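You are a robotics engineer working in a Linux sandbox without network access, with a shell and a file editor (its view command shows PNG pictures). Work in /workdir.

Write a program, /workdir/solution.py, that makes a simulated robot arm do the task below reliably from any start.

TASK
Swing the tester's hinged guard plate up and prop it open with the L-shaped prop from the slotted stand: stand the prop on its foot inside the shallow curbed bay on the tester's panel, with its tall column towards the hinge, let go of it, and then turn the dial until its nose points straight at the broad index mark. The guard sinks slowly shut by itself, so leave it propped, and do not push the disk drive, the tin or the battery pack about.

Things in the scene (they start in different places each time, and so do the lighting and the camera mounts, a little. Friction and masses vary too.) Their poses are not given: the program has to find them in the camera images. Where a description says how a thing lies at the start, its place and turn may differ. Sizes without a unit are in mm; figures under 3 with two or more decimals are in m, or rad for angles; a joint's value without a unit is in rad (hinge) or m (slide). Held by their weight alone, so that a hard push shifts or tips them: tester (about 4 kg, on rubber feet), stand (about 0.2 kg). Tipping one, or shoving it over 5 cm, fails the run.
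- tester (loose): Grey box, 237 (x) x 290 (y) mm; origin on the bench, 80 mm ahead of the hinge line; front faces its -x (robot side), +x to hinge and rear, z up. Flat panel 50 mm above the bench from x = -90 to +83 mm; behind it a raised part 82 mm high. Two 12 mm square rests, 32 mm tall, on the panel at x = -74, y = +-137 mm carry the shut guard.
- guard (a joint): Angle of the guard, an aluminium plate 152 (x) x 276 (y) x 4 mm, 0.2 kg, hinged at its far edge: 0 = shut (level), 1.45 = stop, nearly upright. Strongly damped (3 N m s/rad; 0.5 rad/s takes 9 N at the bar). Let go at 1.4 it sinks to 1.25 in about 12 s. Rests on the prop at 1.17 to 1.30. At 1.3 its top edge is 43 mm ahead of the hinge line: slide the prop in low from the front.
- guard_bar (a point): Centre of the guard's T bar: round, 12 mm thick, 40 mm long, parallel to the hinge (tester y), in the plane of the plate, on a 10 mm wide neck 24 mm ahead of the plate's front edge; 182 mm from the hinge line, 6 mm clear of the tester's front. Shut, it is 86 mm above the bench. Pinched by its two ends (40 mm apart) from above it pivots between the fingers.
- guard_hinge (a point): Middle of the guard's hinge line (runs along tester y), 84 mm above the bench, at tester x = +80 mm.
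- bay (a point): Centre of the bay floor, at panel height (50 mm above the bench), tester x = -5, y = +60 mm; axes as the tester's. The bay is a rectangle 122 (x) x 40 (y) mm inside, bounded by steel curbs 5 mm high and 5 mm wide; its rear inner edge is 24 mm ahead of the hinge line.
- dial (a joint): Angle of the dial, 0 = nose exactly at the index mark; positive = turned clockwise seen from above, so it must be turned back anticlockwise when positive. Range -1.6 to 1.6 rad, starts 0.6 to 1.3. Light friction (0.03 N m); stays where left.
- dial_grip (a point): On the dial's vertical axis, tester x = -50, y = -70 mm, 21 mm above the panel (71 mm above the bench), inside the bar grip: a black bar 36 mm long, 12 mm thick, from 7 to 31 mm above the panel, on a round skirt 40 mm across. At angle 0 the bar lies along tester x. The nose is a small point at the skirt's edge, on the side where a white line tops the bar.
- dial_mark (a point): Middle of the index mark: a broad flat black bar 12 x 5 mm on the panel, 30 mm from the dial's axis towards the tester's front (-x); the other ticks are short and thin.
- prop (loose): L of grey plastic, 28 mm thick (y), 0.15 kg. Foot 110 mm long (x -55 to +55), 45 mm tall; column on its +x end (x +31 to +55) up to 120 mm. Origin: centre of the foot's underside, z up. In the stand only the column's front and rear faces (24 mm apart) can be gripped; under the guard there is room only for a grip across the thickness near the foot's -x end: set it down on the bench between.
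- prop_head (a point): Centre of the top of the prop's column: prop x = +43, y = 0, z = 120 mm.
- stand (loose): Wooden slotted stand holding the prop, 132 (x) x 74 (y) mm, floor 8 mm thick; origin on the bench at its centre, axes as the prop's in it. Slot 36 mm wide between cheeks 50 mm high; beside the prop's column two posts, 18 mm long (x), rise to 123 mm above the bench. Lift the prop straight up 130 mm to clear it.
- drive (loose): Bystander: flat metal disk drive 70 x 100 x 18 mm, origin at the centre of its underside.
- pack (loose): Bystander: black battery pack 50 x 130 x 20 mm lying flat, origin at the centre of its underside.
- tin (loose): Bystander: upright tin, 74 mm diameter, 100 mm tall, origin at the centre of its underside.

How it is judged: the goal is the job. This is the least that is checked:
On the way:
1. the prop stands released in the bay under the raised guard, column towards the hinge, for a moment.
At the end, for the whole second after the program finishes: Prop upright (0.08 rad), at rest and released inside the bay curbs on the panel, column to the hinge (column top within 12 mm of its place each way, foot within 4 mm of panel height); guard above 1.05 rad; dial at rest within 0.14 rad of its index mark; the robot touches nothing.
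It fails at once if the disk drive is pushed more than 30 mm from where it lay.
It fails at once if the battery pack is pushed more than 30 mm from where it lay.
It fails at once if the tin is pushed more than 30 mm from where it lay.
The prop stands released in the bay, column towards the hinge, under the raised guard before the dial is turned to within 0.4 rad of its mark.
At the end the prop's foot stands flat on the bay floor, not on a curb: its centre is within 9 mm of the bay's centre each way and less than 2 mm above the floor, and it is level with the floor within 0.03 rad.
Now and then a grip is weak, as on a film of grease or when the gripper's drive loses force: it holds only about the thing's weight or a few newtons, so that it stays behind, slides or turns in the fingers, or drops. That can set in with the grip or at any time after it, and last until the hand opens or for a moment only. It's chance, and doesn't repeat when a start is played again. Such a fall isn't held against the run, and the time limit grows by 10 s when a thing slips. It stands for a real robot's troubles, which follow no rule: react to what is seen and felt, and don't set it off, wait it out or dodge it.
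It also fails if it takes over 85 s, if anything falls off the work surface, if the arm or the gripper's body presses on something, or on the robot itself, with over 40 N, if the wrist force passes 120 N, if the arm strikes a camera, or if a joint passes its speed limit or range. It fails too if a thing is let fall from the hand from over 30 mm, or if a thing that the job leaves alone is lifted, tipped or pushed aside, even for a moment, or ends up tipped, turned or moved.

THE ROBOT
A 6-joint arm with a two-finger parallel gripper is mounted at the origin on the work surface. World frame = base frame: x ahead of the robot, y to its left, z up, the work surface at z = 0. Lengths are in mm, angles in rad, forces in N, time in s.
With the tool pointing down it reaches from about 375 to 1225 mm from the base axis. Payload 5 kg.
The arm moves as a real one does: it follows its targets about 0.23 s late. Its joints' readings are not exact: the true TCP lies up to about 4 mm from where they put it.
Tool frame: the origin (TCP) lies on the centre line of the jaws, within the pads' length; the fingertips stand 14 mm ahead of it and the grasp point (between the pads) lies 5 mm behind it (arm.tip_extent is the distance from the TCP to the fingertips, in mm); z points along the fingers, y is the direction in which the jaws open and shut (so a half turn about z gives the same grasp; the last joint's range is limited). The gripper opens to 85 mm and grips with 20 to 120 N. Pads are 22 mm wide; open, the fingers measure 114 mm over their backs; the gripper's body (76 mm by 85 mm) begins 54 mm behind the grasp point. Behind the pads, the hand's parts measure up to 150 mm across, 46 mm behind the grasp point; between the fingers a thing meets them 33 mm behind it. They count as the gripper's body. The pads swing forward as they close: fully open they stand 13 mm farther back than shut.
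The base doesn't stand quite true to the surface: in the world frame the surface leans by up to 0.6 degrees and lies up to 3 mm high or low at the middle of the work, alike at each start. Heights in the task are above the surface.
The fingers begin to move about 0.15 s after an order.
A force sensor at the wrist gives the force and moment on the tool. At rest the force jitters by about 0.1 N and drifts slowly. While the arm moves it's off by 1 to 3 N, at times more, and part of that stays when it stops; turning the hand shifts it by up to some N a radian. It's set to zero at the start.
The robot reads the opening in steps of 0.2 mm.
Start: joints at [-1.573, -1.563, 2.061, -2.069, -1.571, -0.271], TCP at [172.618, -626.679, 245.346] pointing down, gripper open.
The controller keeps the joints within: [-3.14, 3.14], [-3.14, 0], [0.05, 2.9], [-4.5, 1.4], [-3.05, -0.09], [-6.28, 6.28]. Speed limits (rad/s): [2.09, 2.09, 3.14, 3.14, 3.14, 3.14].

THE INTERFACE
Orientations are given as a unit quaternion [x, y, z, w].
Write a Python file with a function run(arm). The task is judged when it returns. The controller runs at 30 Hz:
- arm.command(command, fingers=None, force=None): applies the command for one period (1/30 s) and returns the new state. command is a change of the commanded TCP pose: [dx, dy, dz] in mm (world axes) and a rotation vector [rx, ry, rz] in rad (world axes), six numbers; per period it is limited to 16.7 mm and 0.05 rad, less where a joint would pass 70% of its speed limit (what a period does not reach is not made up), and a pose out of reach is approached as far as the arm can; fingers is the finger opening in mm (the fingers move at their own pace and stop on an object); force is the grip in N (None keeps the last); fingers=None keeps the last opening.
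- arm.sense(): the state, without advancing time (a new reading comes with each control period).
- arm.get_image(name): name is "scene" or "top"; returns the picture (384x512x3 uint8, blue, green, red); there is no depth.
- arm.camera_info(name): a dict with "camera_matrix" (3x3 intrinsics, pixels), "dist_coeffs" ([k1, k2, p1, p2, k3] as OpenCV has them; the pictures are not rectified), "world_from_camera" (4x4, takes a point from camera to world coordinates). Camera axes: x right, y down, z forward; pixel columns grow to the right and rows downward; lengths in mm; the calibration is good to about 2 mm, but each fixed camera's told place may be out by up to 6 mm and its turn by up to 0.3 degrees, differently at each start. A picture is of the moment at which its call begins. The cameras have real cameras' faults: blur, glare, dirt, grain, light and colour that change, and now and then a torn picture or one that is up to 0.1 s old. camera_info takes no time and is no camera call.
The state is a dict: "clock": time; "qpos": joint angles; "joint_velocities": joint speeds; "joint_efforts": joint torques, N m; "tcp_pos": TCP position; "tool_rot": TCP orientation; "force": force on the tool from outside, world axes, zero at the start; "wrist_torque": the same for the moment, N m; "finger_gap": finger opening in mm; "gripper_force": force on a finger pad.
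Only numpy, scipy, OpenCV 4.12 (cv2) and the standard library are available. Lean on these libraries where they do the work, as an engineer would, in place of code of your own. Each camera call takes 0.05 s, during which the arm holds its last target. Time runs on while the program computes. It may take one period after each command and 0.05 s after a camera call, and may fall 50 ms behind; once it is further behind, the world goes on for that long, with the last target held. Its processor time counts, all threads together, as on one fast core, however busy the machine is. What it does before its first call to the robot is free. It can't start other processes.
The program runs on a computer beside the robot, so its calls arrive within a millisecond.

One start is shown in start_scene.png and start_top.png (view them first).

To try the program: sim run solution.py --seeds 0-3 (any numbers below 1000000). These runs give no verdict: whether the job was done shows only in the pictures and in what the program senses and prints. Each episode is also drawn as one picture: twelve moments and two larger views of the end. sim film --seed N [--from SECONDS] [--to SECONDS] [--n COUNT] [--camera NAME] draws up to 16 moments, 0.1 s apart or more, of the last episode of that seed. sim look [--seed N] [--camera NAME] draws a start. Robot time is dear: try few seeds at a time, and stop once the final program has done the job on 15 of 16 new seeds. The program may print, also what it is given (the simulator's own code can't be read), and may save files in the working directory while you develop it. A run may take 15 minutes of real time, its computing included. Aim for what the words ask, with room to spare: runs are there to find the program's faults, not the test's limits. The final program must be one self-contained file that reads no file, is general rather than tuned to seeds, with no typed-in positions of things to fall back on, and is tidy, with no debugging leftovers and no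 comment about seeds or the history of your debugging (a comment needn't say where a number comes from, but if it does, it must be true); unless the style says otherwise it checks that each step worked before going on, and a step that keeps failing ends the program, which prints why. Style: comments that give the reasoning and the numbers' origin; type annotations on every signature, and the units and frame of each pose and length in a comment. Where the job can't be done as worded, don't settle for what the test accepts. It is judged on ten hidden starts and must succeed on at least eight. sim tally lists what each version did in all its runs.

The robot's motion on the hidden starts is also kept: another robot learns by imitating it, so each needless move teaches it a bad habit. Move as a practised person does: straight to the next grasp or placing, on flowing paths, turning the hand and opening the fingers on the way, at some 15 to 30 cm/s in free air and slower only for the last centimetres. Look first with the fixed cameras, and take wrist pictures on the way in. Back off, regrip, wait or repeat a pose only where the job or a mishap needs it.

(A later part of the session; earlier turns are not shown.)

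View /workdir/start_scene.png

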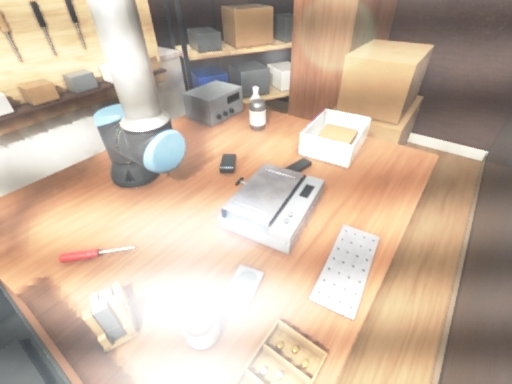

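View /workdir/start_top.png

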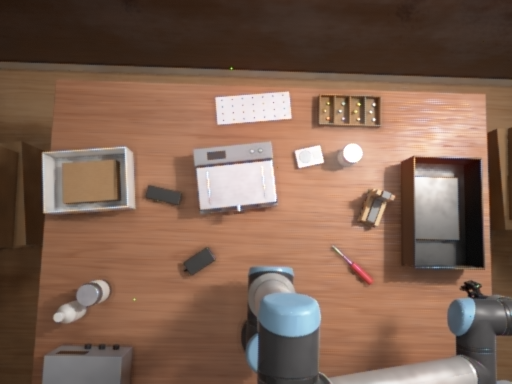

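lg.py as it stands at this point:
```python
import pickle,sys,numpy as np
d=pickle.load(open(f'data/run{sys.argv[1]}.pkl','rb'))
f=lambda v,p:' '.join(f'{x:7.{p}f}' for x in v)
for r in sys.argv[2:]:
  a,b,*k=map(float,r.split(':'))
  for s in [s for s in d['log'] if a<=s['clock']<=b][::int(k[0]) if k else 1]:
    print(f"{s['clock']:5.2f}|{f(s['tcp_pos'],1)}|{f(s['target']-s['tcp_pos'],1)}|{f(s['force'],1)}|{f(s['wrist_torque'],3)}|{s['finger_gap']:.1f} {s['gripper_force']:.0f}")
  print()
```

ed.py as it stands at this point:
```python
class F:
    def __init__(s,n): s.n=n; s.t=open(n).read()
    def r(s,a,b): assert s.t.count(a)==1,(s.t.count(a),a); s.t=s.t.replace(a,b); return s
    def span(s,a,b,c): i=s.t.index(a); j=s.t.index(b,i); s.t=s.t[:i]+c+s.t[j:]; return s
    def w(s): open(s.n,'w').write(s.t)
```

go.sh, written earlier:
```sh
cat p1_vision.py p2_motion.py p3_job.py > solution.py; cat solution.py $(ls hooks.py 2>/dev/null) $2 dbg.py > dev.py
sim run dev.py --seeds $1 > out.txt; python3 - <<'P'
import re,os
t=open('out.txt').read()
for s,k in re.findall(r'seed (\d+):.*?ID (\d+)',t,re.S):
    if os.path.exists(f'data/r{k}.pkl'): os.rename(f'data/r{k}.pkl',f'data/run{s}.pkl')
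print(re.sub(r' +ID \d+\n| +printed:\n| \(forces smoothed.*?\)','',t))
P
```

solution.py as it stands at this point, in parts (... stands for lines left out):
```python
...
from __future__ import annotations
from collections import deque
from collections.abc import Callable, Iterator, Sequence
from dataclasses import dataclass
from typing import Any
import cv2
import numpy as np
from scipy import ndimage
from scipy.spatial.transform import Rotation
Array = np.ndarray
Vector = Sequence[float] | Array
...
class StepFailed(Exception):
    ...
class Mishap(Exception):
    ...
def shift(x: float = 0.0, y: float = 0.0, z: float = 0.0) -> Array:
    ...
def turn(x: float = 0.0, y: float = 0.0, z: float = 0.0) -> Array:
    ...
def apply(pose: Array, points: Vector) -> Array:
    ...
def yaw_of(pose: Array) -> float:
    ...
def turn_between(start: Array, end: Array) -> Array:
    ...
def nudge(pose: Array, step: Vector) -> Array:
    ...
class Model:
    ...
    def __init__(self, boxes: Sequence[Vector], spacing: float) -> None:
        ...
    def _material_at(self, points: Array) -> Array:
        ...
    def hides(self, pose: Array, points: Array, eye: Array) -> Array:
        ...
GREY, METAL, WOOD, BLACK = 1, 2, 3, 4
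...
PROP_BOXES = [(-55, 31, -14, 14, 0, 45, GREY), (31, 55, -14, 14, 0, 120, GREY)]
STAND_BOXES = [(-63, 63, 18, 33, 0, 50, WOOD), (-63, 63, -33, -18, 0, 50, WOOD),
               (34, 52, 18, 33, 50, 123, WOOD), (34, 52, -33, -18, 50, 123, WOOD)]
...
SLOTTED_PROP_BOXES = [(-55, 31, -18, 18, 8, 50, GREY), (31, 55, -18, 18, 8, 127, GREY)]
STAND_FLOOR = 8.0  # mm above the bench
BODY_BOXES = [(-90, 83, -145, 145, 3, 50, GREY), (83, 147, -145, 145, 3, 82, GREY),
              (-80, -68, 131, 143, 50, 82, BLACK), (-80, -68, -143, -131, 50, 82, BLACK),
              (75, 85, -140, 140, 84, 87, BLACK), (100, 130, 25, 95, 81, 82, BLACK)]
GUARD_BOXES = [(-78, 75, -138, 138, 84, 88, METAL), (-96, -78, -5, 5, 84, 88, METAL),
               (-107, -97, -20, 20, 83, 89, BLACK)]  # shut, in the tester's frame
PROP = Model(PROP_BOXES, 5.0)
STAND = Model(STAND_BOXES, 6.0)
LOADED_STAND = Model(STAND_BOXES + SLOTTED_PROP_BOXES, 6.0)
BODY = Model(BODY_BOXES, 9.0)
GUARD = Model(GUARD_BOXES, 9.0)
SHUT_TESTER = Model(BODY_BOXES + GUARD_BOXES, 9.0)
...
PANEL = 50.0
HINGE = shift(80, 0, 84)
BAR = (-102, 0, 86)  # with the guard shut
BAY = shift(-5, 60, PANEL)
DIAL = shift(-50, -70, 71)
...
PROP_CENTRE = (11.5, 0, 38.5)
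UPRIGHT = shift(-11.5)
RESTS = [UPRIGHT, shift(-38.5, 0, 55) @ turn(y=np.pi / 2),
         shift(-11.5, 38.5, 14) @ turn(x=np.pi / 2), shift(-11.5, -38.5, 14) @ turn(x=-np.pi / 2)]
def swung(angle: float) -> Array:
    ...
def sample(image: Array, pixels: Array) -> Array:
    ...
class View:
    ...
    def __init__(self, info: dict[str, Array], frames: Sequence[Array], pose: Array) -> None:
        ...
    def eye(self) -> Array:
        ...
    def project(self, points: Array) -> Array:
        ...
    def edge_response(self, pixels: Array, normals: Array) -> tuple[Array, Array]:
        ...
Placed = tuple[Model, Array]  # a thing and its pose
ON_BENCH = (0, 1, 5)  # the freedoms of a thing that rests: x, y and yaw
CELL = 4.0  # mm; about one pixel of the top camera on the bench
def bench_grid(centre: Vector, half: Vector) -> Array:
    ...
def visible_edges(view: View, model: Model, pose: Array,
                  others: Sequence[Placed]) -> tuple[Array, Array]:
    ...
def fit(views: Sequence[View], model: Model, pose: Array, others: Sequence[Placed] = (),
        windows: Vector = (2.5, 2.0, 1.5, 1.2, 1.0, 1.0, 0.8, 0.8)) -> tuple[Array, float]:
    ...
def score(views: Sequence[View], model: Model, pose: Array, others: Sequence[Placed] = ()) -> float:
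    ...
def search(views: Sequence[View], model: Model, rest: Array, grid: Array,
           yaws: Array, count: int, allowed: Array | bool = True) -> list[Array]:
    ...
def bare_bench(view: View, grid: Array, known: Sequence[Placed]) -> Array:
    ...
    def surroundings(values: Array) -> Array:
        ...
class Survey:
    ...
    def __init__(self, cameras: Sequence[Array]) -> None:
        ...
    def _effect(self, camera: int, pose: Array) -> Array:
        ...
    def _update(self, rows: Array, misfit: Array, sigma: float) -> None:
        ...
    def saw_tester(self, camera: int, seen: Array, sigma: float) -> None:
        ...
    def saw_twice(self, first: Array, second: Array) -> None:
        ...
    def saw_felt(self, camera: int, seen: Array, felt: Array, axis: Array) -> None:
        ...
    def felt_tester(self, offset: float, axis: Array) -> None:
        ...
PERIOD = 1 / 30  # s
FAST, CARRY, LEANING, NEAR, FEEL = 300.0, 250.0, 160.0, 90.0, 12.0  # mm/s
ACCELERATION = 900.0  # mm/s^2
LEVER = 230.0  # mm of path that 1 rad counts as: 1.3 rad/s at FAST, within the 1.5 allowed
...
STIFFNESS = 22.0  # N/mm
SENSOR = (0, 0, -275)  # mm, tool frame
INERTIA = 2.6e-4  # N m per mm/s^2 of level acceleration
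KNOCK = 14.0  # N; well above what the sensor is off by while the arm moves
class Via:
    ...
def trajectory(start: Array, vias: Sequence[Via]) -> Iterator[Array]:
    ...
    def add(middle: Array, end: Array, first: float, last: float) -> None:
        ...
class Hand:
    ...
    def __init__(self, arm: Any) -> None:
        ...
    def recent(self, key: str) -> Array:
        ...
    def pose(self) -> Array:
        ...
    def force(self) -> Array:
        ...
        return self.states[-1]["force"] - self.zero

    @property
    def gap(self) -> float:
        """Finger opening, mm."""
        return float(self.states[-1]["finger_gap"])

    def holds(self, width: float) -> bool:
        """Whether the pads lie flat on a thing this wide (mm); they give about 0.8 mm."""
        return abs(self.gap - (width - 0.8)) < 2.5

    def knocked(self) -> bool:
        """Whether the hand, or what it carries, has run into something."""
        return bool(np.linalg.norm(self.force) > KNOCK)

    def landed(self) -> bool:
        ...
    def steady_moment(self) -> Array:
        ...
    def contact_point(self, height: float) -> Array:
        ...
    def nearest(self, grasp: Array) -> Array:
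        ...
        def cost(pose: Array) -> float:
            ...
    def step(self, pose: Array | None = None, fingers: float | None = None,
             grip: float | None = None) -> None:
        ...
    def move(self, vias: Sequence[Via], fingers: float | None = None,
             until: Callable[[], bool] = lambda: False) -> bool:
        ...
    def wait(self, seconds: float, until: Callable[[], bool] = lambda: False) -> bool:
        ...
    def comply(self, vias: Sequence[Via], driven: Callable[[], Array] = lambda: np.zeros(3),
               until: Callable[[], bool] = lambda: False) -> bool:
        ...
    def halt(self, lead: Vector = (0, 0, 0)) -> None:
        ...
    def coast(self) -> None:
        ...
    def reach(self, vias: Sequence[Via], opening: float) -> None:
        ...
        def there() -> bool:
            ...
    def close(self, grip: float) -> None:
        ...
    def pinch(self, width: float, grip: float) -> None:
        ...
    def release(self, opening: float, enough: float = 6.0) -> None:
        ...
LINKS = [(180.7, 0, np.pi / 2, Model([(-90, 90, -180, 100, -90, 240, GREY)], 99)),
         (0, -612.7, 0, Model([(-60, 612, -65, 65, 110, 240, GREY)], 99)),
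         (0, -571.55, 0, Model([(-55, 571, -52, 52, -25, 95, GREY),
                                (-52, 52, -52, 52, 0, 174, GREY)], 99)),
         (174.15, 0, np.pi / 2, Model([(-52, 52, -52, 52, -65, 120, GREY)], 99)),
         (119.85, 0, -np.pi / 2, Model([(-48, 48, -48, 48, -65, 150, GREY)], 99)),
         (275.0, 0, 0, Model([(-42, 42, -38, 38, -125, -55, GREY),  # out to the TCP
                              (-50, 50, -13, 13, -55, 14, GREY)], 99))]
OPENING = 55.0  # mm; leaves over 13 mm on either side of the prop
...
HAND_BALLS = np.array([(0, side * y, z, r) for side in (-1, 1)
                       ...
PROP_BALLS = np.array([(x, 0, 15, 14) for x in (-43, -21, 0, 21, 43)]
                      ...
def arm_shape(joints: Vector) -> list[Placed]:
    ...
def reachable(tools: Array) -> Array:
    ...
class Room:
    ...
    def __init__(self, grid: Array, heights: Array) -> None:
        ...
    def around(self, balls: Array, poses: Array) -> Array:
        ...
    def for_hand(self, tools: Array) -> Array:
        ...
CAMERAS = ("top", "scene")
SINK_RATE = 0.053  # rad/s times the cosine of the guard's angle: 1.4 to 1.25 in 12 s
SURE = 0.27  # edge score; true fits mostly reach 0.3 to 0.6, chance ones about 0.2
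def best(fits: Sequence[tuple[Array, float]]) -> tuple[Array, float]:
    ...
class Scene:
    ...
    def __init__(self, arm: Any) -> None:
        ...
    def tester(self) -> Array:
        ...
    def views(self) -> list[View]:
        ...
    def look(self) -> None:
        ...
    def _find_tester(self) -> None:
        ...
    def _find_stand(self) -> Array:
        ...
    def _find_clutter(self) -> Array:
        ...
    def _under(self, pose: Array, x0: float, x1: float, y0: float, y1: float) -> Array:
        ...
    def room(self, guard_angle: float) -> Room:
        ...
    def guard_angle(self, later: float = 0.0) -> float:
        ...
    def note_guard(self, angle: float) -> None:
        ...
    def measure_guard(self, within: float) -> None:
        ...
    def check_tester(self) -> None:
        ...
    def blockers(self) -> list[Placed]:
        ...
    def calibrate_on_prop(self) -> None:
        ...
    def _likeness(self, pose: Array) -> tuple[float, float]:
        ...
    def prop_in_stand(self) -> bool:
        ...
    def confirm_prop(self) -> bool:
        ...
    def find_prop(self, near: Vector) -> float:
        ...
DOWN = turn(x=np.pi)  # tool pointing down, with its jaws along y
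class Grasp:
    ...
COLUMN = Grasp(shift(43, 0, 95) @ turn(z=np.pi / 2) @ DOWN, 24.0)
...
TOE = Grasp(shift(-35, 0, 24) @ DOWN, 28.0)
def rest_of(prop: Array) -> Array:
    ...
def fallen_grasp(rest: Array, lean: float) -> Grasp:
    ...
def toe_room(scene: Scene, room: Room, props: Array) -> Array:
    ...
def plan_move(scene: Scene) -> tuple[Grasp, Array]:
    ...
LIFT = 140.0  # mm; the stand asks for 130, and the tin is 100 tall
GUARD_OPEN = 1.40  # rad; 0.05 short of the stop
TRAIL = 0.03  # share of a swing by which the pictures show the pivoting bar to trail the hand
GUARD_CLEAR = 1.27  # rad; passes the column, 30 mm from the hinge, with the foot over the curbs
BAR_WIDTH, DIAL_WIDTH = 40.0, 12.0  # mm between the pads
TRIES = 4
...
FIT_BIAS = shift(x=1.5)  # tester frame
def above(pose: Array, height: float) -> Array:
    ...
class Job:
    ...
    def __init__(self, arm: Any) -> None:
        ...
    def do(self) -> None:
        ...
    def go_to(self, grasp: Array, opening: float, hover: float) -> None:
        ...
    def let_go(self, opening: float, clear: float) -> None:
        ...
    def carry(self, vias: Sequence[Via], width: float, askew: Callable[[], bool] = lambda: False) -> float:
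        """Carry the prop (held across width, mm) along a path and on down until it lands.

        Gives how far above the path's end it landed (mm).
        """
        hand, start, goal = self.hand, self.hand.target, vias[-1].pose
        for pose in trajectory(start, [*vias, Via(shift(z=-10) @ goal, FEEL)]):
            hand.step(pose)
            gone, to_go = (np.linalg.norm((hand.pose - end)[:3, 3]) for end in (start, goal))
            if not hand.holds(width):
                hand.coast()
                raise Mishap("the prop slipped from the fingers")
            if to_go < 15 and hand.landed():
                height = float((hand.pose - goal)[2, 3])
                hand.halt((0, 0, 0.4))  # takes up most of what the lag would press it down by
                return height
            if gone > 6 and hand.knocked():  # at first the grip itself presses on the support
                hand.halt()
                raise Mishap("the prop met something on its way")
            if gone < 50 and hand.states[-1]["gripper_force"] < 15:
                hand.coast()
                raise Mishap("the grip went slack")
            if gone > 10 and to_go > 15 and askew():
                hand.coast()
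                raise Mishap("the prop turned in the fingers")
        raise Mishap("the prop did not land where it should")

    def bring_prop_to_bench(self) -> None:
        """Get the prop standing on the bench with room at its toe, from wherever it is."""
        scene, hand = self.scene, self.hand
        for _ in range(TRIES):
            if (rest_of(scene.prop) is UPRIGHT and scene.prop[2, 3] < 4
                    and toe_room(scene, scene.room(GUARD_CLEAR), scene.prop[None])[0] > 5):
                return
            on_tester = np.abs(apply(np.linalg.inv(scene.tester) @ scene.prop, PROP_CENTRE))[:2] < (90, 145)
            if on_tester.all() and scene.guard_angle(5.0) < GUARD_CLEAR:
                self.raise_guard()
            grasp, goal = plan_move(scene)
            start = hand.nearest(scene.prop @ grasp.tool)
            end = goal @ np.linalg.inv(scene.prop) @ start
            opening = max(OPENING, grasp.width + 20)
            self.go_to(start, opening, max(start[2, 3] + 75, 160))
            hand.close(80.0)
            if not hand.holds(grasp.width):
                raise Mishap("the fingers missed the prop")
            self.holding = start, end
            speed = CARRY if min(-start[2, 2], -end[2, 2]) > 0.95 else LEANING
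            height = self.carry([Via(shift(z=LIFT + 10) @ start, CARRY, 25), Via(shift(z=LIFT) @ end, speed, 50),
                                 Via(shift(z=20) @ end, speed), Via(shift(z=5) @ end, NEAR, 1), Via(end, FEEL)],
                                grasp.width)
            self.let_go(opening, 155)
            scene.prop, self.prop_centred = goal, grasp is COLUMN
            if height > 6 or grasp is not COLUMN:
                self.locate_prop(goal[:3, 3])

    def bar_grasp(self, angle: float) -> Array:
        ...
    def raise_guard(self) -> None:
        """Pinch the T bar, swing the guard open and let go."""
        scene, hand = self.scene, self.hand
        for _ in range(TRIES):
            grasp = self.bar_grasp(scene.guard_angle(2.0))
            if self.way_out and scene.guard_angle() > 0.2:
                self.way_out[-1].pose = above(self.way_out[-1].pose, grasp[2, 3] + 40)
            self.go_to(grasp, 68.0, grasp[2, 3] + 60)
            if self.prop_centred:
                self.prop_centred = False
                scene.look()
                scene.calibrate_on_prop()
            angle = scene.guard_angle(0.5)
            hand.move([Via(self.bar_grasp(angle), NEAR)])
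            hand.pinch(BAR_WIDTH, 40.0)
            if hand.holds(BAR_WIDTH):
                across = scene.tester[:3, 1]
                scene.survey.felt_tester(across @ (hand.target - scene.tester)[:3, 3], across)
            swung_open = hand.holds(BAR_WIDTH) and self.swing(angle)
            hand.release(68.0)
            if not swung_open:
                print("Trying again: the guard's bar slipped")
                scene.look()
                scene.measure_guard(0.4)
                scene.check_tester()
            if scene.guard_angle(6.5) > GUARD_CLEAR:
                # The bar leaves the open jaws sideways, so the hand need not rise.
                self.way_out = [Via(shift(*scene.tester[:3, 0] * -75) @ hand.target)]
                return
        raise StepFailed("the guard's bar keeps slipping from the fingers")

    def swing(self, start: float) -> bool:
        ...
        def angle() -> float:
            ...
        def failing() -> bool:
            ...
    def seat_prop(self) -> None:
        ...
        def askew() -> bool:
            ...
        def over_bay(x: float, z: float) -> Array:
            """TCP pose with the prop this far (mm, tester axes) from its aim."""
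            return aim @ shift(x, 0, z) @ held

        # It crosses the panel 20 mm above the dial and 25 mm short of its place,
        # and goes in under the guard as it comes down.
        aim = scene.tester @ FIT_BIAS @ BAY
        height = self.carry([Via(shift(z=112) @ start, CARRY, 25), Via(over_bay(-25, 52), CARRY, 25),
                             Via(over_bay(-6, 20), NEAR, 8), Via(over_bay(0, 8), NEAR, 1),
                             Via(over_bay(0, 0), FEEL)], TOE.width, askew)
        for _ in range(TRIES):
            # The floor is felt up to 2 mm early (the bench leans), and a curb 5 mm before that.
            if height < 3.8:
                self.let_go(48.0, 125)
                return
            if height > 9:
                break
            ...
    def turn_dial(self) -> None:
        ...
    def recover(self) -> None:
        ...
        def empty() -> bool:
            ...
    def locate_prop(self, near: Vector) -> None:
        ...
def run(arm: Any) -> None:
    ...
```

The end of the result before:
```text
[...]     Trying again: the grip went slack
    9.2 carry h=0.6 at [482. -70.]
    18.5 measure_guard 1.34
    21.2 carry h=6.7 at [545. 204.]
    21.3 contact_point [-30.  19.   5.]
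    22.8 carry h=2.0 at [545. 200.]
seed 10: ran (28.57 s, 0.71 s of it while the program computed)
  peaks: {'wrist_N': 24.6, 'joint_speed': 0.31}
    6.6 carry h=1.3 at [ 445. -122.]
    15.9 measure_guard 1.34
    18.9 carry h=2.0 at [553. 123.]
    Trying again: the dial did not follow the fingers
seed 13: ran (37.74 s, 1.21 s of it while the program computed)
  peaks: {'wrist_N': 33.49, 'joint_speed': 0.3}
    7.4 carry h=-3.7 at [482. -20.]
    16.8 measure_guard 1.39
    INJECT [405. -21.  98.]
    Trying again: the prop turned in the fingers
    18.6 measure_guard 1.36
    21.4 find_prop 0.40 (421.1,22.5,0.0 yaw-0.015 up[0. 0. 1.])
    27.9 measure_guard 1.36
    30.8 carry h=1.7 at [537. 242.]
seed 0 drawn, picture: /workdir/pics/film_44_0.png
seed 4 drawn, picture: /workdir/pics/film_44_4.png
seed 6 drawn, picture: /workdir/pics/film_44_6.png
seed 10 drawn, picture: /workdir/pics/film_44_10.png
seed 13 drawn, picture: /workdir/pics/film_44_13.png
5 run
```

```bash
cd /workdir; python3 lg.py 0 11.6:12.5:2; python3 lg.py 4 19.1:19.6; python3 lg.py 13 3.2:5:2 6.6:7.6:3
```

```text
11.60|  472.3  -109.6    46.6|   -0.7     0.9   -27.0|    3.7    -7.6    -0.7| -0.248  -0.144   0.052|65.0 0
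11.67|  472.1  -109.3    37.1|   -0.5     0.6   -18.1|    4.3    -8.2    -0.6| -0.235  -0.152   0.052|65.0 0
11.73|  472.0  -109.1    30.2|   -0.3     0.4   -11.2|    5.1    -8.3    -0.6| -0.238  -0.143   0.059|65.0 0
11.80|  471.7  -108.9    25.7|   -0.1     0.2    -6.7|    4.3    -7.3    -0.6| -0.248  -0.162   0.061|65.0 0
11.87|  471.7  -108.8    23.0|   -0.1     0.1    -4.0|    3.7    -7.6    -0.7| -0.238  -0.159   0.050|65.0 0
11.93|  471.6  -108.7    21.3|   -0.0     0.1    -2.3|    5.1    -7.7    -0.3| -0.234  -0.165   0.067|65.0 0
12.00|  471.6  -108.7    20.3|    0.0     0.0    -1.3|    4.6    -7.7    -0.6| -0.241  -0.157   0.061|65.0 0
12.07|  471.7  -108.7    19.8|   -0.0     0.1    -0.8|    4.8    -8.0    -0.4| -0.308  -0.196   0.056|59.1 0
12.13|  471.8  -108.8    19.6|   -0.2     0.1    -0.6|   -9.1     0.7    49.1|  2.178   3.628   0.041|50.0 66
12.20|  472.4  -109.1    20.0|   -0.8     0.5    -1.0|   -5.6    -1.1    37.0|  1.808   2.686   0.234|49.2 75
12.27|  472.5  -109.1    20.0|   -0.8     0.5    -1.0|   -6.8    -0.7    38.8|  1.921   2.956   0.223|49.2 75
12.33|  472.5  -109.1    20.0|   -0.8     0.5    -1.0|   -7.4    -0.2    40.3|  1.999   3.135   0.228|49.2 75
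12.40|  472.5  -109.1    20.0|   -0.8     0.5    -1.0|   -7.8    -0.1    41.0|  2.036   3.232   0.241|49.2 75
12.47|  472.5  -109.1    20.0|   -0.8     0.5    -1.0|   -8.0     0.0    41.5|  2.072   3.294   0.241|49.2 75

19.12|  572.6   170.7    93.0|    6.2    -0.4   -12.5|    2.8    -0.9    -2.0|  0.016  -0.069   0.024|26.6 101
19.16|  573.8   170.6    90.7|    4.9    -0.4   -10.6|    3.9    -0.8    -1.9|  0.004  -0.089   0.020|26.6 101
19.19|  574.8   170.6    88.6|    3.9    -0.3    -8.9|    2.8    -1.0    -1.6| -0.013  -0.076   0.030|26.6 101
19.23|  575.6   170.5    86.9|    3.1    -0.2    -7.6|    2.6    -1.0    -1.5|  0.004  -0.076   0.016|26.6 101
19.26|  576.3   170.5    85.4|    2.4    -0.2    -6.5|    2.7    -1.5    -2.1| -0.007  -0.071   0.029|26.6 101
19.29|  576.8   170.4    84.1|    1.9    -0.1    -5.6|    3.5    -1.4    -1.6|  0.001  -0.056   0.031|26.6 101
19.32|  577.3   170.4    83.1|    1.4    -0.1    -5.0|    0.9    -1.4     7.5| -0.059  -0.087   0.014|26.6 102
19.36|  577.9   170.4    82.4|   -0.6     0.0     1.1|   -0.9    -0.4    13.0| -0.104  -0.144  -0.001|26.6 103
19.39|  578.5   170.4    82.0|   -1.2     0.0     1.5|   -1.5    -0.4    16.3| -0.125  -0.193  -0.011|26.6 104
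19.43|  578.8   170.3    81.9|   -1.5     0.1     1.6|   -1.7    -0.7    16.3| -0.173  -0.177  -0.015|26.6 104
19.46|  578.8   170.3    82.1|   -1.5     0.1     1.4|    0.6    -0.7    13.3| -0.251  -0.681  -0.011|26.6 104
19.49|  578.8   170.3    82.4|   -1.5     0.1     1.1|    5.0    -1.7     8.9| -0.347  -1.541   0.015|26.6 103
19.52|  578.8   170.3    82.7|   -1.5     0.1     0.8|    4.8    -1.3     6.6| -0.222  -1.283   0.028|26.6 103
19.56|  578.6   170.3    82.9|   -1.3     0.1     0.6|    4.6    -1.1     5.3| -0.155  -1.059   0.028|26.6 103
19.59|  578.4   170.3    83.0|   -1.1     0.1     0.4|    4.2    -1.0     4.3| -0.131  -0.911   0.028|26.6 102

 3.23|  478.6  -373.7   105.8|    0.2     0.1    -2.8|    0.3    -0.0     0.0|  0.001  -0.011  -0.005|55.1 0
 3.29|  478.7  -373.7   104.6|    0.1     0.1    -1.6|    0.2    -0.4    -0.1|  0.002  -0.012  -0.012|55.1 0
 3.36|  478.7  -373.6   103.9|    0.1     0.0    -0.9|    0.5     0.1    -0.1|  0.006  -0.006  -0.016|49.2 0
 3.42|  478.7  -373.6   103.5|    0.0     0.0    -0.5|    0.8     0.1    -0.2|  0.006  -0.007  -0.021|39.2 0
 3.49|  478.8  -373.6   103.3|    0.0     0.0    -0.3|    0.4     0.1     0.2|  0.008  -0.007  -0.013|29.3 0
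 3.56|  479.0  -373.8   103.5|   -0.2     0.2    -0.5|    0.5    -0.1     0.7| -0.005  -0.050  -0.036|23.0 78
 3.62|  478.9  -373.9   103.4|   -0.2     0.3    -0.4|   -0.1    -0.0     5.4|  0.098   0.125  -0.020|23.0 79
 3.69|  479.0  -373.9   103.4|   -0.2     0.3     1.6|    0.4    -0.1     4.9|  0.087  -0.049  -0.007|23.0 79
 3.76|  478.9  -373.7   103.5|   -0.1     0.1     7.5|    0.2     0.3    -1.6|  0.054  -0.012  -0.015|23.4 43
 3.83|  478.7  -373.5   104.5|    0.1    -0.1    16.5|    0.4    -0.0    -2.3|  0.038  -0.057  -0.005|23.6 25
 3.89|  478.6  -373.4   107.8|    0.2    -0.2    27.2|   -0.0     0.3    -2.5|  0.028  -0.047  -0.007|23.6 23
 3.96|  478.6  -373.4   113.9|    0.2    -0.2    37.7|   -0.3    -0.0    -2.1|  0.038  -0.045  -0.018|23.6 23
 4.03|  478.7  -373.5   123.1|    0.1    -0.1    45.2|   -0.6    -0.8    -3.0|  0.023  -0.065  -0.003|23.6 23
 4.09|  478.8  -373.7   135.0|   -0.0     0.1    50.0|    0.3    -0.2    -2.8|  0.013  -0.052  -0.009|23.6 23
 4.16|  479.0  -373.9   148.7|   -0.2     0.3    52.9|    1.1     0.4    -2.2|  0.027  -0.061  -0.011|23.6 23
 4.22|  479.2  -374.1   163.7|   -0.4     0.5    54.6|   -0.1     2.0    -1.8|  0.038  -0.061  -0.012|23.6 23
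 4.29|  479.3  -374.3   179.3|   -0.5     1.0    54.4|   -0.0    -0.8    -2.0|  0.023  -0.061  -0.005|23.6 23
 4.36|  479.4  -374.3   195.3|   -0.5     5.1    49.1|   -0.8     0.1    -1.7| -0.006  -0.055   0.001|23.6 23
 4.42|  479.4  -373.8   210.6|   -0.5    12.6    39.7|    0.8    -1.7     0.9| -0.073  -0.052  -0.010|23.6 23
 4.49|  479.5  -371.5   223.9|   -0.5    23.3    27.8|    0.8    -1.8    -0.5| -0.134  -0.039  -0.009|23.6 23
 4.56|  479.5  -366.6   234.2|   -0.4    34.4    16.7|    0.1    -1.9     0.7| -0.177  -0.041  -0.011|23.6 23
 4.62|  479.5  -358.3   241.1|   -0.3    42.4     9.0|    0.4    -0.9    -0.4| -0.148  -0.045  -0.002|23.6 23
 4.69|  479.6  -347.1   245.1|   -0.2    47.5     4.1|    0.0    -1.2    -0.6| -0.096  -0.052   0.001|23.6 23
 4.76|  479.7  -333.9   247.2|   -0.2    50.5     1.3|   -0.3    -0.3    -1.5| -0.068  -0.054  -0.006|23.6 23
 4.83|  479.9  -319.5   248.1|   -0.3    52.3    -0.5|   -0.1    -0.7    -0.5| -0.024  -0.053  -0.022|23.6 23
 4.89|  480.0  -304.2   248.3|   -0.3    53.4    -1.6|    0.6    -0.3    -1.9|  0.002  -0.057  -0.011|23.6 23
 4.96|  480.2  -288.6   248.1|   -0.4    54.0    -2.2|   -0.6     0.4    -1.5|  0.011  -0.058  -0.011|23.6 23

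 6.62|  481.7   -19.6   108.9|   -0.2     0.3   -11.4|    0.8     0.6    -2.4|  0.011  -0.061  -0.021|23.6 22
 6.72|  481.5   -19.4   102.9|    0.0     0.1    -6.6|    0.2    -0.1    -2.2|  0.017  -0.069  -0.016|23.6 22
 6.83|  481.4   -19.3    99.5|    0.1     0.0    -4.4|    0.2     0.6    -1.2|  0.016  -0.069  -0.013|23.6 22
 6.92|  481.5   -19.4    97.3|   -0.0     0.0    -3.5|   -0.8     1.4     2.3|  0.130   0.259  -0.025|23.6 23
 7.03|  481.5   -19.4    95.8|   -0.0     0.0    -3.1|   -0.1     0.7     2.7|  0.138   0.318  -0.035|23.6 25
 7.12|  481.5   -19.4    94.4|   -0.1     0.0    -2.9|   -0.3     1.3     2.6|  0.137   0.295  -0.040|23.6 26
 7.22|  481.5   -19.4    93.1|   -0.0     0.0    -2.8|   -0.5     1.3     2.5|  0.134   0.316  -0.038|23.6 26
 7.33|  481.5   -19.4    91.9|   -0.0     0.0    -2.8|   -0.4     1.0     2.2|  0.130   0.305  -0.029|23.8 24
 7.42|  482.1   -19.6    91.2|   -0.3     0.2     0.5|   -7.4     3.4    30.3|  0.670   2.711  -0.088|23.2 79
 7.53|  482.6   -19.9    91.3|   -0.7     0.4     0.4|   -4.4     1.8    21.3|  0.164   1.794  -0.074|23.2 78
```

```bash
cd /workdir; python3 - <<'E'
from ed import F
F('p2_motion.py').r('''width: float) -> bool:
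        """Whether the pads lie flat on a thing this wide (mm); they give about 0.8 mm."""
        return abs(self.gap - (width - 0.8)) < 2.5''','''width: float, slant: float = 2.0) -> bool:
        """Whether the pads, which give about 1 mm, are on a thing this wide (mm).

        slant: by how much (mm) it may measure wider for lying at a slant.
        """
        return width - 3.3 < self.gap < width + slant''').w()
f=F('p3_job.py')
f.r("if not hand.holds(width):","if not hand.holds(width, 10.0):").r("if not hand.holds(grasp.width):","if not hand.holds(grasp.width, 10.0):  # a fallen prop may lean on something")
f.r('''        for _ in range(TRIES):
            # The floor''','''        for steps_left in (2, 1, 0):
            # The floor''').r("            if height > 9:\n","            if height > 9 or not steps_left:  # then it must be hanging crooked\n")
f.w()
E
echo "{0:('c',1,1.5),8:('c',2,1.0,28.1),12:('c',2,1.6,28.2)}" > inj.txt; bash go.sh 0,8,12 inj.py | grep -v felt; sed -n '/^LIFT =/,$p' solution.py; awk 'length>110' solution.py; python3 -m pyflakes solution.py
```

```text
seed 0: ran (48.78 s, 1.45 s of it while the program computed)
  peaks: {'wrist_N': 42.94, 'joint_speed': 0.42}
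    INJECT [ 516. -140.  245.]
    Trying again: the prop slipped from the fingers
    7.0 measure_guard 0.00
    9.3 find_prop 0.34 (472.0,-86.3,14.0 yaw0.077 up[0. 1. 0.])
    15.1 carry h=1.8 at [371.  94.]
    15.6 measure_guard 0.00
    Trying again: the grip went slack
    21.9 measure_guard 0.00
    27.9 carry h=-3.2 at [458. -57.]
    28.4 measure_guard 0.00
    38.8 measure_guard 1.34
    41.9 carry h=2.1 at [543. 230.]
seed 8: ran (46.21 s, 0.71 s of it while the program computed)
  peaks: {'wrist_N': 41.32, 'joint_speed': 0.42}
    7.4 carry h=1.2 at [458.  68.]
    16.9 measure_guard 1.33
    INJECT [384.  95. 130.]
    Trying again: the prop turned in the fingers
    22.6 measure_guard 1.30
    27.9 carry h=0.4 at [446. 104.]
    36.3 measure_guard 1.31
    39.3 carry h=1.7 at [427. 382.]
seed 12: ran (26.47 s, 0.63 s of it while the program computed)
  peaks: {'wrist_N': 26.31, 'joint_speed': 0.36}
    6.8 carry h=0.5 at [457. -74.]
    16.3 measure_guard 1.34
    INJECT [425. 117. 130.]
    19.4 carry h=2.1 at [480. 241.]
seed 0 drawn, picture: /workdir/pics/film_47_0.png
seed 8 drawn, picture: /workdir/pics/film_47_8.png
seed 12 drawn, picture: /workdir/pics/film_47_12.png
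3 run

LIFT = 140.0  # mm; the stand asks for 130, and the tin is 100 tall
GUARD_OPEN = 1.40  # rad; 0.05 short of the stop
TRAIL = 0.03  # share of a swing by which the pictures show the pivoting bar to trail the hand
GUARD_CLEAR = 1.27  # rad; passes the column, 30 mm from the hinge, with the foot over the curbs
BAR_WIDTH, DIAL_WIDTH = 40.0, 12.0  # mm between the pads
TRIES = 4
# Measured against the dial's axis as the hand feels it, the fits put the tester 1.5 mm too near.
FIT_BIAS = shift(x=1.5)  # tester frame


def above(pose: Array, height: float) -> Array:
    """The pose raised to at least this world z (mm)."""
    return shift(z=max(0.0, height - pose[2, 3])) @ pose


class Job:
    """The steps of the task, each with its checks."""

    def __init__(self, arm: Any) -> None:
        self.scene = Scene(arm)
        self.hand = Hand(arm)
        self.way_out: list[Via] = []  # how the hand leaves what it last let go of
        # While the prop is held: the TCP poses that took it, and that set it on the bench.
        self.holding: tuple[Array, Array] | None = None
        self.prop_centred = False  # whether the jaws have just fixed the prop's place lengthwise

    def do(self) -> None:
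        """Prop the guard, starting again from a fresh look after a mishap; then set the dial."""
        for tries_left in reversed(range(TRIES + 1)):
            try:
                self.bring_prop_to_bench()
                # Seating takes 3.5 s from the toe, which the hand nears at about 150 mm/s.
                away = np.linalg.norm((self.scene.prop @ TOE.tool - self.hand.target)[:3, 3])
                if self.scene.guard_angle(4.0 + away / 150) < GUARD_CLEAR:
                    self.raise_guard()
                self.seat_prop()
                break
            except Mishap as mishap:
                if not tries_left:
                    raise
                print(f"Trying again: {mishap}")
                self.recover()
        self.turn_dial()

    def go_to(self, grasp: Array, opening: float, hover: float) -> None:
        """Leave the last thing and come down on a TCP pose from world z = hover (mm), in one sweep."""
        vias = [*self.way_out, Via(above(grasp, hover)), Via(shift(z=20) @ grasp), Via(grasp, NEAR)]
        if (np.linalg.norm((grasp - self.hand.target)[:2, 3]) < 12
                and np.linalg.norm(turn_between(self.hand.target, grasp)) < 0.2):
            self.hand.release(opening, opening)  # a regrip: the hand is over the thing already
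            vias = vias[-1:]
        if min(-grasp[2, 2], -self.hand.target[2, 2]) < 0.95:
            # Leaning swings the wrist round the base, which would reach the joints' speed limits.
            vias = [Via(via.pose, min(via.speed, LEANING), via.blend) for via in vias]
        self.way_out = []
        self.hand.reach(vias, opening)

    def let_go(self, opening: float, clear: float) -> None:
        """Open (mm); the next move will begin by rising to world z = clear (mm)."""
        self.hand.release(opening)
        self.holding = None
        self.way_out = [Via(above(self.hand.target, clear), FAST, 20)]

    def carry(self, vias: Sequence[Via], width: float, askew: Callable[[], bool] = lambda: False) -> float:
        """Carry the prop (held across width, mm) along a path and on down until it lands.

        Gives how far above the path's end it landed (mm).
        """
        hand, start, goal = self.hand, self.hand.target, vias[-1].pose
        for pose in trajectory(start, [*vias, Via(shift(z=-10) @ goal, FEEL)]):
            hand.step(pose)
            gone, to_go = (np.linalg.norm((hand.pose - end)[:3, 3]) for end in (start, goal))
            if not hand.holds(width, 10.0):
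                hand.coast()
                raise Mishap("the prop slipped from the fingers")
            if to_go < 15 and hand.landed():
                height = float((hand.pose - goal)[2, 3])
                hand.halt((0, 0, 0.4))  # takes up most of what the lag would press it down by
                return height
            if gone > 6 and hand.knocked():  # at first the grip itself presses on the support
                hand.halt()
                raise Mishap("the prop met something on its way")
            if gone < 50 and hand.states[-1]["gripper_force"] < 15:
                hand.coast()
                raise Mishap("the grip went slack")
            if gone > 10 and to_go > 15 and askew():
                hand.coast()
                raise Mishap("the prop turned in the fingers")
        raise Mishap("the prop did not land where it should")

    def bring_prop_to_bench(self) -> None:
        """Get the prop standing on the bench with room at its toe, from wherever it is."""
        scene, hand = self.scene, self.hand
        for _ in range(TRIES):
            if (rest_of(scene.prop) is UPRIGHT and scene.prop[2, 3] < 4
                    and toe_room(scene, scene.room(GUARD_CLEAR), scene.prop[None])[0] > 5):
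                return
            on_tester = np.abs(apply(np.linalg.inv(scene.tester) @ scene.prop, PROP_CENTRE))[:2] < (90, 145)
            if on_tester.all() and scene.guard_angle(5.0) < GUARD_CLEAR:
                self.raise_guard()
            grasp, goal = plan_move(scene)
            start = hand.nearest(scene.prop @ grasp.tool)
            end = goal @ np.linalg.inv(scene.prop) @ start
            opening = max(OPENING, grasp.width + 20)
            self.go_to(start, opening, max(start[2, 3] + 75, 160))
            hand.close(80.0)
            if not hand.holds(grasp.width, 10.0):  # a fallen prop may lean on something
                raise Mishap("the fingers missed the prop")
            self.holding = start, end
            speed = CARRY if min(-start[2, 2], -end[2, 2]) > 0.95 else LEANING
            height = self.carry([Via(shift(z=LIFT + 10) @ start, CARRY, 25), Via(shift(z=LIFT) @ end, speed, 50),
                                 Via(shift(z=20) @ end, speed), Via(shift(z=5) @ end, NEAR, 1), Via(end, FEEL)],
                                grasp.width)
            self.let_go(opening, 155)
            scene.prop, self.prop_centred = goal, grasp is COLUMN
            if height > 6 or grasp is not COLUMN:
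                self.locate_prop(goal[:3, 3])

    def bar_grasp(self, angle: float) -> Array:
        """TCP pose that pinches the T bar at this guard angle (rad).

        The bar sits near the fingertips, so that the plate can swing under them.
        """
        return self.hand.nearest(self.scene.tester @ shift(*apply(swung(angle), BAR)) @ DOWN)

    def raise_guard(self) -> None:
        """Pinch the T bar, swing the guard open and let go."""
        scene, hand = self.scene, self.hand
        for _ in range(TRIES):
            grasp = self.bar_grasp(scene.guard_angle(2.0))
            if self.way_out and scene.guard_angle() > 0.2:
                self.way_out[-1].pose = above(self.way_out[-1].pose, grasp[2, 3] + 40)
            self.go_to(grasp, 68.0, grasp[2, 3] + 60)
            if self.prop_centred:
                self.prop_centred = False
                scene.look()
                scene.calibrate_on_prop()
            angle = scene.guard_angle(0.5)
            hand.move([Via(self.bar_grasp(angle), NEAR)])
            hand.pinch(BAR_WIDTH, 40.0)
            if hand.holds(BAR_WIDTH):
                across = scene.tester[:3, 1]
                scene.survey.felt_tester(across @ (hand.target - scene.tester)[:3, 3], across)
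            swung_open = hand.holds(BAR_WIDTH) and self.swing(angle)
            hand.release(68.0)
            if not swung_open:
                print("Trying again: the guard's bar slipped")
                scene.look()
                scene.measure_guard(0.4)
                scene.check_tester()
            if scene.guard_angle(6.5) > GUARD_CLEAR:
                # The bar leaves the open jaws sideways, so the hand need not rise.
                self.way_out = [Via(shift(*scene.tester[:3, 0] * -75) @ hand.target)]
                return
        raise StepFailed("the guard's bar keeps slipping from the fingers")

    def swing(self, start: float) -> bool:
        """Take the pinched bar from this angle (rad) to the open one; False if the grip fails."""
        scene, hand = self.scene, self.hand
        offset = shift(*(hand.target - self.bar_grasp(start))[:3, 3])
        hinge = (offset @ scene.tester @ HINGE)[:3, 3]

        def angle() -> float:
            """The guard's angle (rad), going by the hand's place."""
            spoke = (hand.pose[:3, 3] - hinge) @ scene.tester[:3, :3]
            return float(np.arctan2(spoke[2], -spoke[0]))

        def failing() -> bool:
            """The bar is gone, or the force nears what would slide the 4 kg tester."""
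            return not hand.holds(BAR_WIDTH) or (angle() > start + 0.05 and np.hypot(*hand.force[:2]) > 28)

        # 120 mm/s is 12 N against the damper. A start angle that was only seen is
        # less exact than the shut one, so then the hand needs more time to yield.
        speed = 120.0 if start == 0 else 75.0
        end = GUARD_OPEN + TRAIL * (GUARD_OPEN - start)
        arc = [Via(offset @ self.bar_grasp(a), speed) for a in np.linspace(start, end, 15)[1:]]
        if hand.comply(arc, lambda: scene.tester[:3, :3] @ (np.sin(angle()), 0, np.cos(angle())), failing):
            scene.note_guard(angle() - 0.08)  # the bar leaves the pads about 15 mm behind the TCP
            if hand.holds(BAR_WIDTH):
                hand.halt()
            else:
                hand.coast()
            return False
        scene.note_guard(GUARD_OPEN)
        return True

    def seat_prop(self) -> None:
        """Take the prop by its toe and stand it on the floor of the bay."""
        scene, hand = self.scene, self.hand
        start = hand.nearest(scene.prop @ TOE.tool)
        self.go_to(start, OPENING, 135)
        hand.step(fingers=0.0, grip=100.0)
        hand.wait(0.1)
        empty = hand.steady_moment()
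        scene.look()  # while the fingers close
        hand.close(100.0)
        if not hand.holds(TOE.width):
            raise Mishap("the fingers missed the prop's toe")
        scene.measure_guard(0.15)
        if scene.guard_angle(2.5) < GUARD_CLEAR - 0.02:
            raise Mishap("the guard hangs too low for the prop")
        hand.step()
        scene.check_tester()
        self.holding = start, start
        held = np.linalg.inv(scene.prop) @ start

        def askew() -> bool:
            """Held level, the prop's weight gives 0.07 N m about the jaws; hanging or dragging, none."""
            across = (hand.pose @ np.linalg.inv(held))[:3, 1]
            comparable = np.linalg.norm(turn_between(start, hand.pose)) < 0.2  # turning shifts the zero
            lifted = hand.pose[2, 3] > start[2, 3] + 15
            return bool(comparable and lifted and (hand.steady_moment() - empty) @ across < 0.02)

        def over_bay(x: float, z: float) -> Array:
            """TCP pose with the prop this far (mm, tester axes) from its aim."""
            return aim @ shift(x, 0, z) @ held

        # It crosses the panel 20 mm above the dial and 25 mm short of its place,
        # and goes in under the guard as it comes down.
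        aim = scene.tester @ FIT_BIAS @ BAY
        height = self.carry([Via(shift(z=112) @ start, CARRY, 25), Via(over_bay(-25, 52), CARRY, 25),
                             Via(over_bay(-6, 20), NEAR, 8), Via(over_bay(0, 8), NEAR, 1),
                             Via(over_bay(0, 0), FEEL)], TOE.width, askew)
        for steps_left in (2, 1, 0):
            # The floor is felt up to 2 mm early (the bench leans), and a curb 5 mm before that.
            if height < 3.8:
                self.let_go(48.0, 125)
                return
            if height > 9 or not steps_left:  # then it must be hanging crooked
                break
            # It stands on a curb, and the moment tells on which: step away from that one.
            hand.wait(0.07)
            x, y, _ = apply(np.linalg.inv(aim), hand.contact_point(PANEL + 5))
            aim = aim @ shift(-4 * np.sign(x) * (abs(x) > 42), -4 * np.sign(y) * (abs(y) > 8))
            hand.move([Via(shift(z=4) @ hand.target, NEAR), Via(over_bay(0, 11), NEAR)])
            hand.wait(0.3)
            height = self.carry([Via(over_bay(0, 0), FEEL)], TOE.width)
        raise Mishap("the prop does not reach the floor of the bay")

    def turn_dial(self) -> None:
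        """Turn the dial's bar into line with the tester's x axis, where the index mark is.

        The dial turns so lightly that the closing jaws square it to themselves,
        so with the pads flat on the bar its angle is the hand's.
        """
        hand = self.hand
        angle = 0.95  # the middle of its start range: at most 0.35 rad for the jaws to take up
        for _ in range(TRIES):
            # 5 mm above the grip point the fingertips clear the skirt by 5 mm.
            grasp = hand.nearest(self.scene.tester @ FIT_BIAS @ DIAL @ shift(z=5) @ turn(z=-angle) @ DOWN)
            if self.way_out:
                self.go_to(grasp, 42.0, 125)
            else:
                hand.release(48.0, 48.0)  # wide enough to turn round the 36 mm bar
                hand.reach([Via(grasp)], 48.0)
            hand.pinch(DIAL_WIDTH, 25.0)
            # The hand lets go while the lagging arm is making up the last 0.03 rad.
            hand.comply([Via(nudge(hand.target, (0, 0, 0, 0, 0, angle)), 0.9 * LEVER)])
            # A bar that lags by 0.04 rad wedges the 22 mm pads 1 mm further apart.
            angle = (hand.gap - (DIAL_WIDTH - 0.8)) / 25
            hand.release(42.0)
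            if abs(angle) < 0.05:
                hand.move([Via(shift(z=55) @ hand.target)])
                hand.wait(0.2)
                return
            print("Trying again: the dial did not follow the fingers")
            angle = float(np.clip(angle, 0.0, 0.95))
        raise StepFailed("the dial does not follow the fingers")

    def recover(self) -> None:
        """Set down whatever is still held, and find out how things lie."""
        hand = self.hand

        def empty() -> bool:
            return hand.gap < 20

        hand.wait(0.3, empty)  # the arm stops, and fingers that have lost the prop shut
        moved = (hand.target - self.holding[0])[:3, 3] if self.holding else np.full(3, np.inf)
        only_lifted = np.linalg.norm(moved[:2]) < 4 and moved[2] < 110
        if self.holding and not empty():
            place = self.holding[0 if only_lifted else 1]
            if np.linalg.norm((hand.target - place)[:2, 3]) > 25:
                # Hanging by its toe the prop reaches 115 mm down; the dial is 81 mm high.
                level = place[2, 3] + 180
                out = shift(*self.scene.tester[:3, 0] * -40) @ shift(z=40) @ hand.target  # from under the guard
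                hand.move([Via(out, LEANING), Via(above(out, level), LEANING), Via(above(place, level), CARRY),
                           Via(shift(z=110) @ place, LEANING)], until=empty)
            if not empty():
                # In a light grip a tilted prop levels itself against the bench.
                hand.step(grip=20.0)
                low = shift(z=min(8.0, (hand.target - place)[2, 3])) @ place
                hand.move([Via(low, 50.0, 1), Via(shift(z=-1) @ place, FEEL)],
                          until=lambda: hand.force[2] > 10 or empty())
            hand.halt((0, 0, 10 * empty()))
        self.let_go(min(85.0, max(OPENING, hand.gap + 15)), 160)
        if not (only_lifted and self.scene.prop_in_stand):  # there the slot keeps it in its place
            self.locate_prop(hand.pose[:3, 3])

    def locate_prop(self, near: Vector) -> None:
        """Find the prop near a place (mm, world), taking the arm out of the picture if need be."""
        scene, hand = self.scene, self.hand
        self.prop_centred = False
        scene.look()
        scene.measure_guard(0.2)
        if scene.confirm_prop():
            return
        for side in (-1, 1):
            bearing = np.arctan2(near[1], near[0]) + side * 0.6
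            aside = shift(*apply(turn(z=bearing), (480, 0, 320))) @ turn(z=yaw_of(hand.target)) @ DOWN
            hand.move([Via(above(hand.target, 260), CARRY), Via(aside, CARRY)])
            self.way_out = []
            scene.look()
            scene.check_tester()
            if scene.find_prop(near) > 0.22:
                return
        raise StepFailed("the prop is not to be seen resting anywhere near")


def run(arm: Any) -> None:
    """Do the task; a step that keeps failing ends the program, which says why."""
    try:
        Job(arm).do()
    except (StepFailed, Mishap) as reason:
        print(f"Stopped: {reason}")
            height = self.carry([Via(shift(z=LIFT + 10) @ start, CARRY, 25), Via(shift(z=LIFT) @ end, speed, 50),
                                 Via(shift(z=20) @ end, speed), Via(shift(z=5) @ end, NEAR, 1), Via(end, FEEL)],
                out = shift(*self.scene.tester[:3, 0] * -40) @ shift(z=40) @ hand.target  # from under the guard
                hand.move([Via(out, LEANING), Via(above(out, level), LEANING), Via(above(place, level), CARRY),
```

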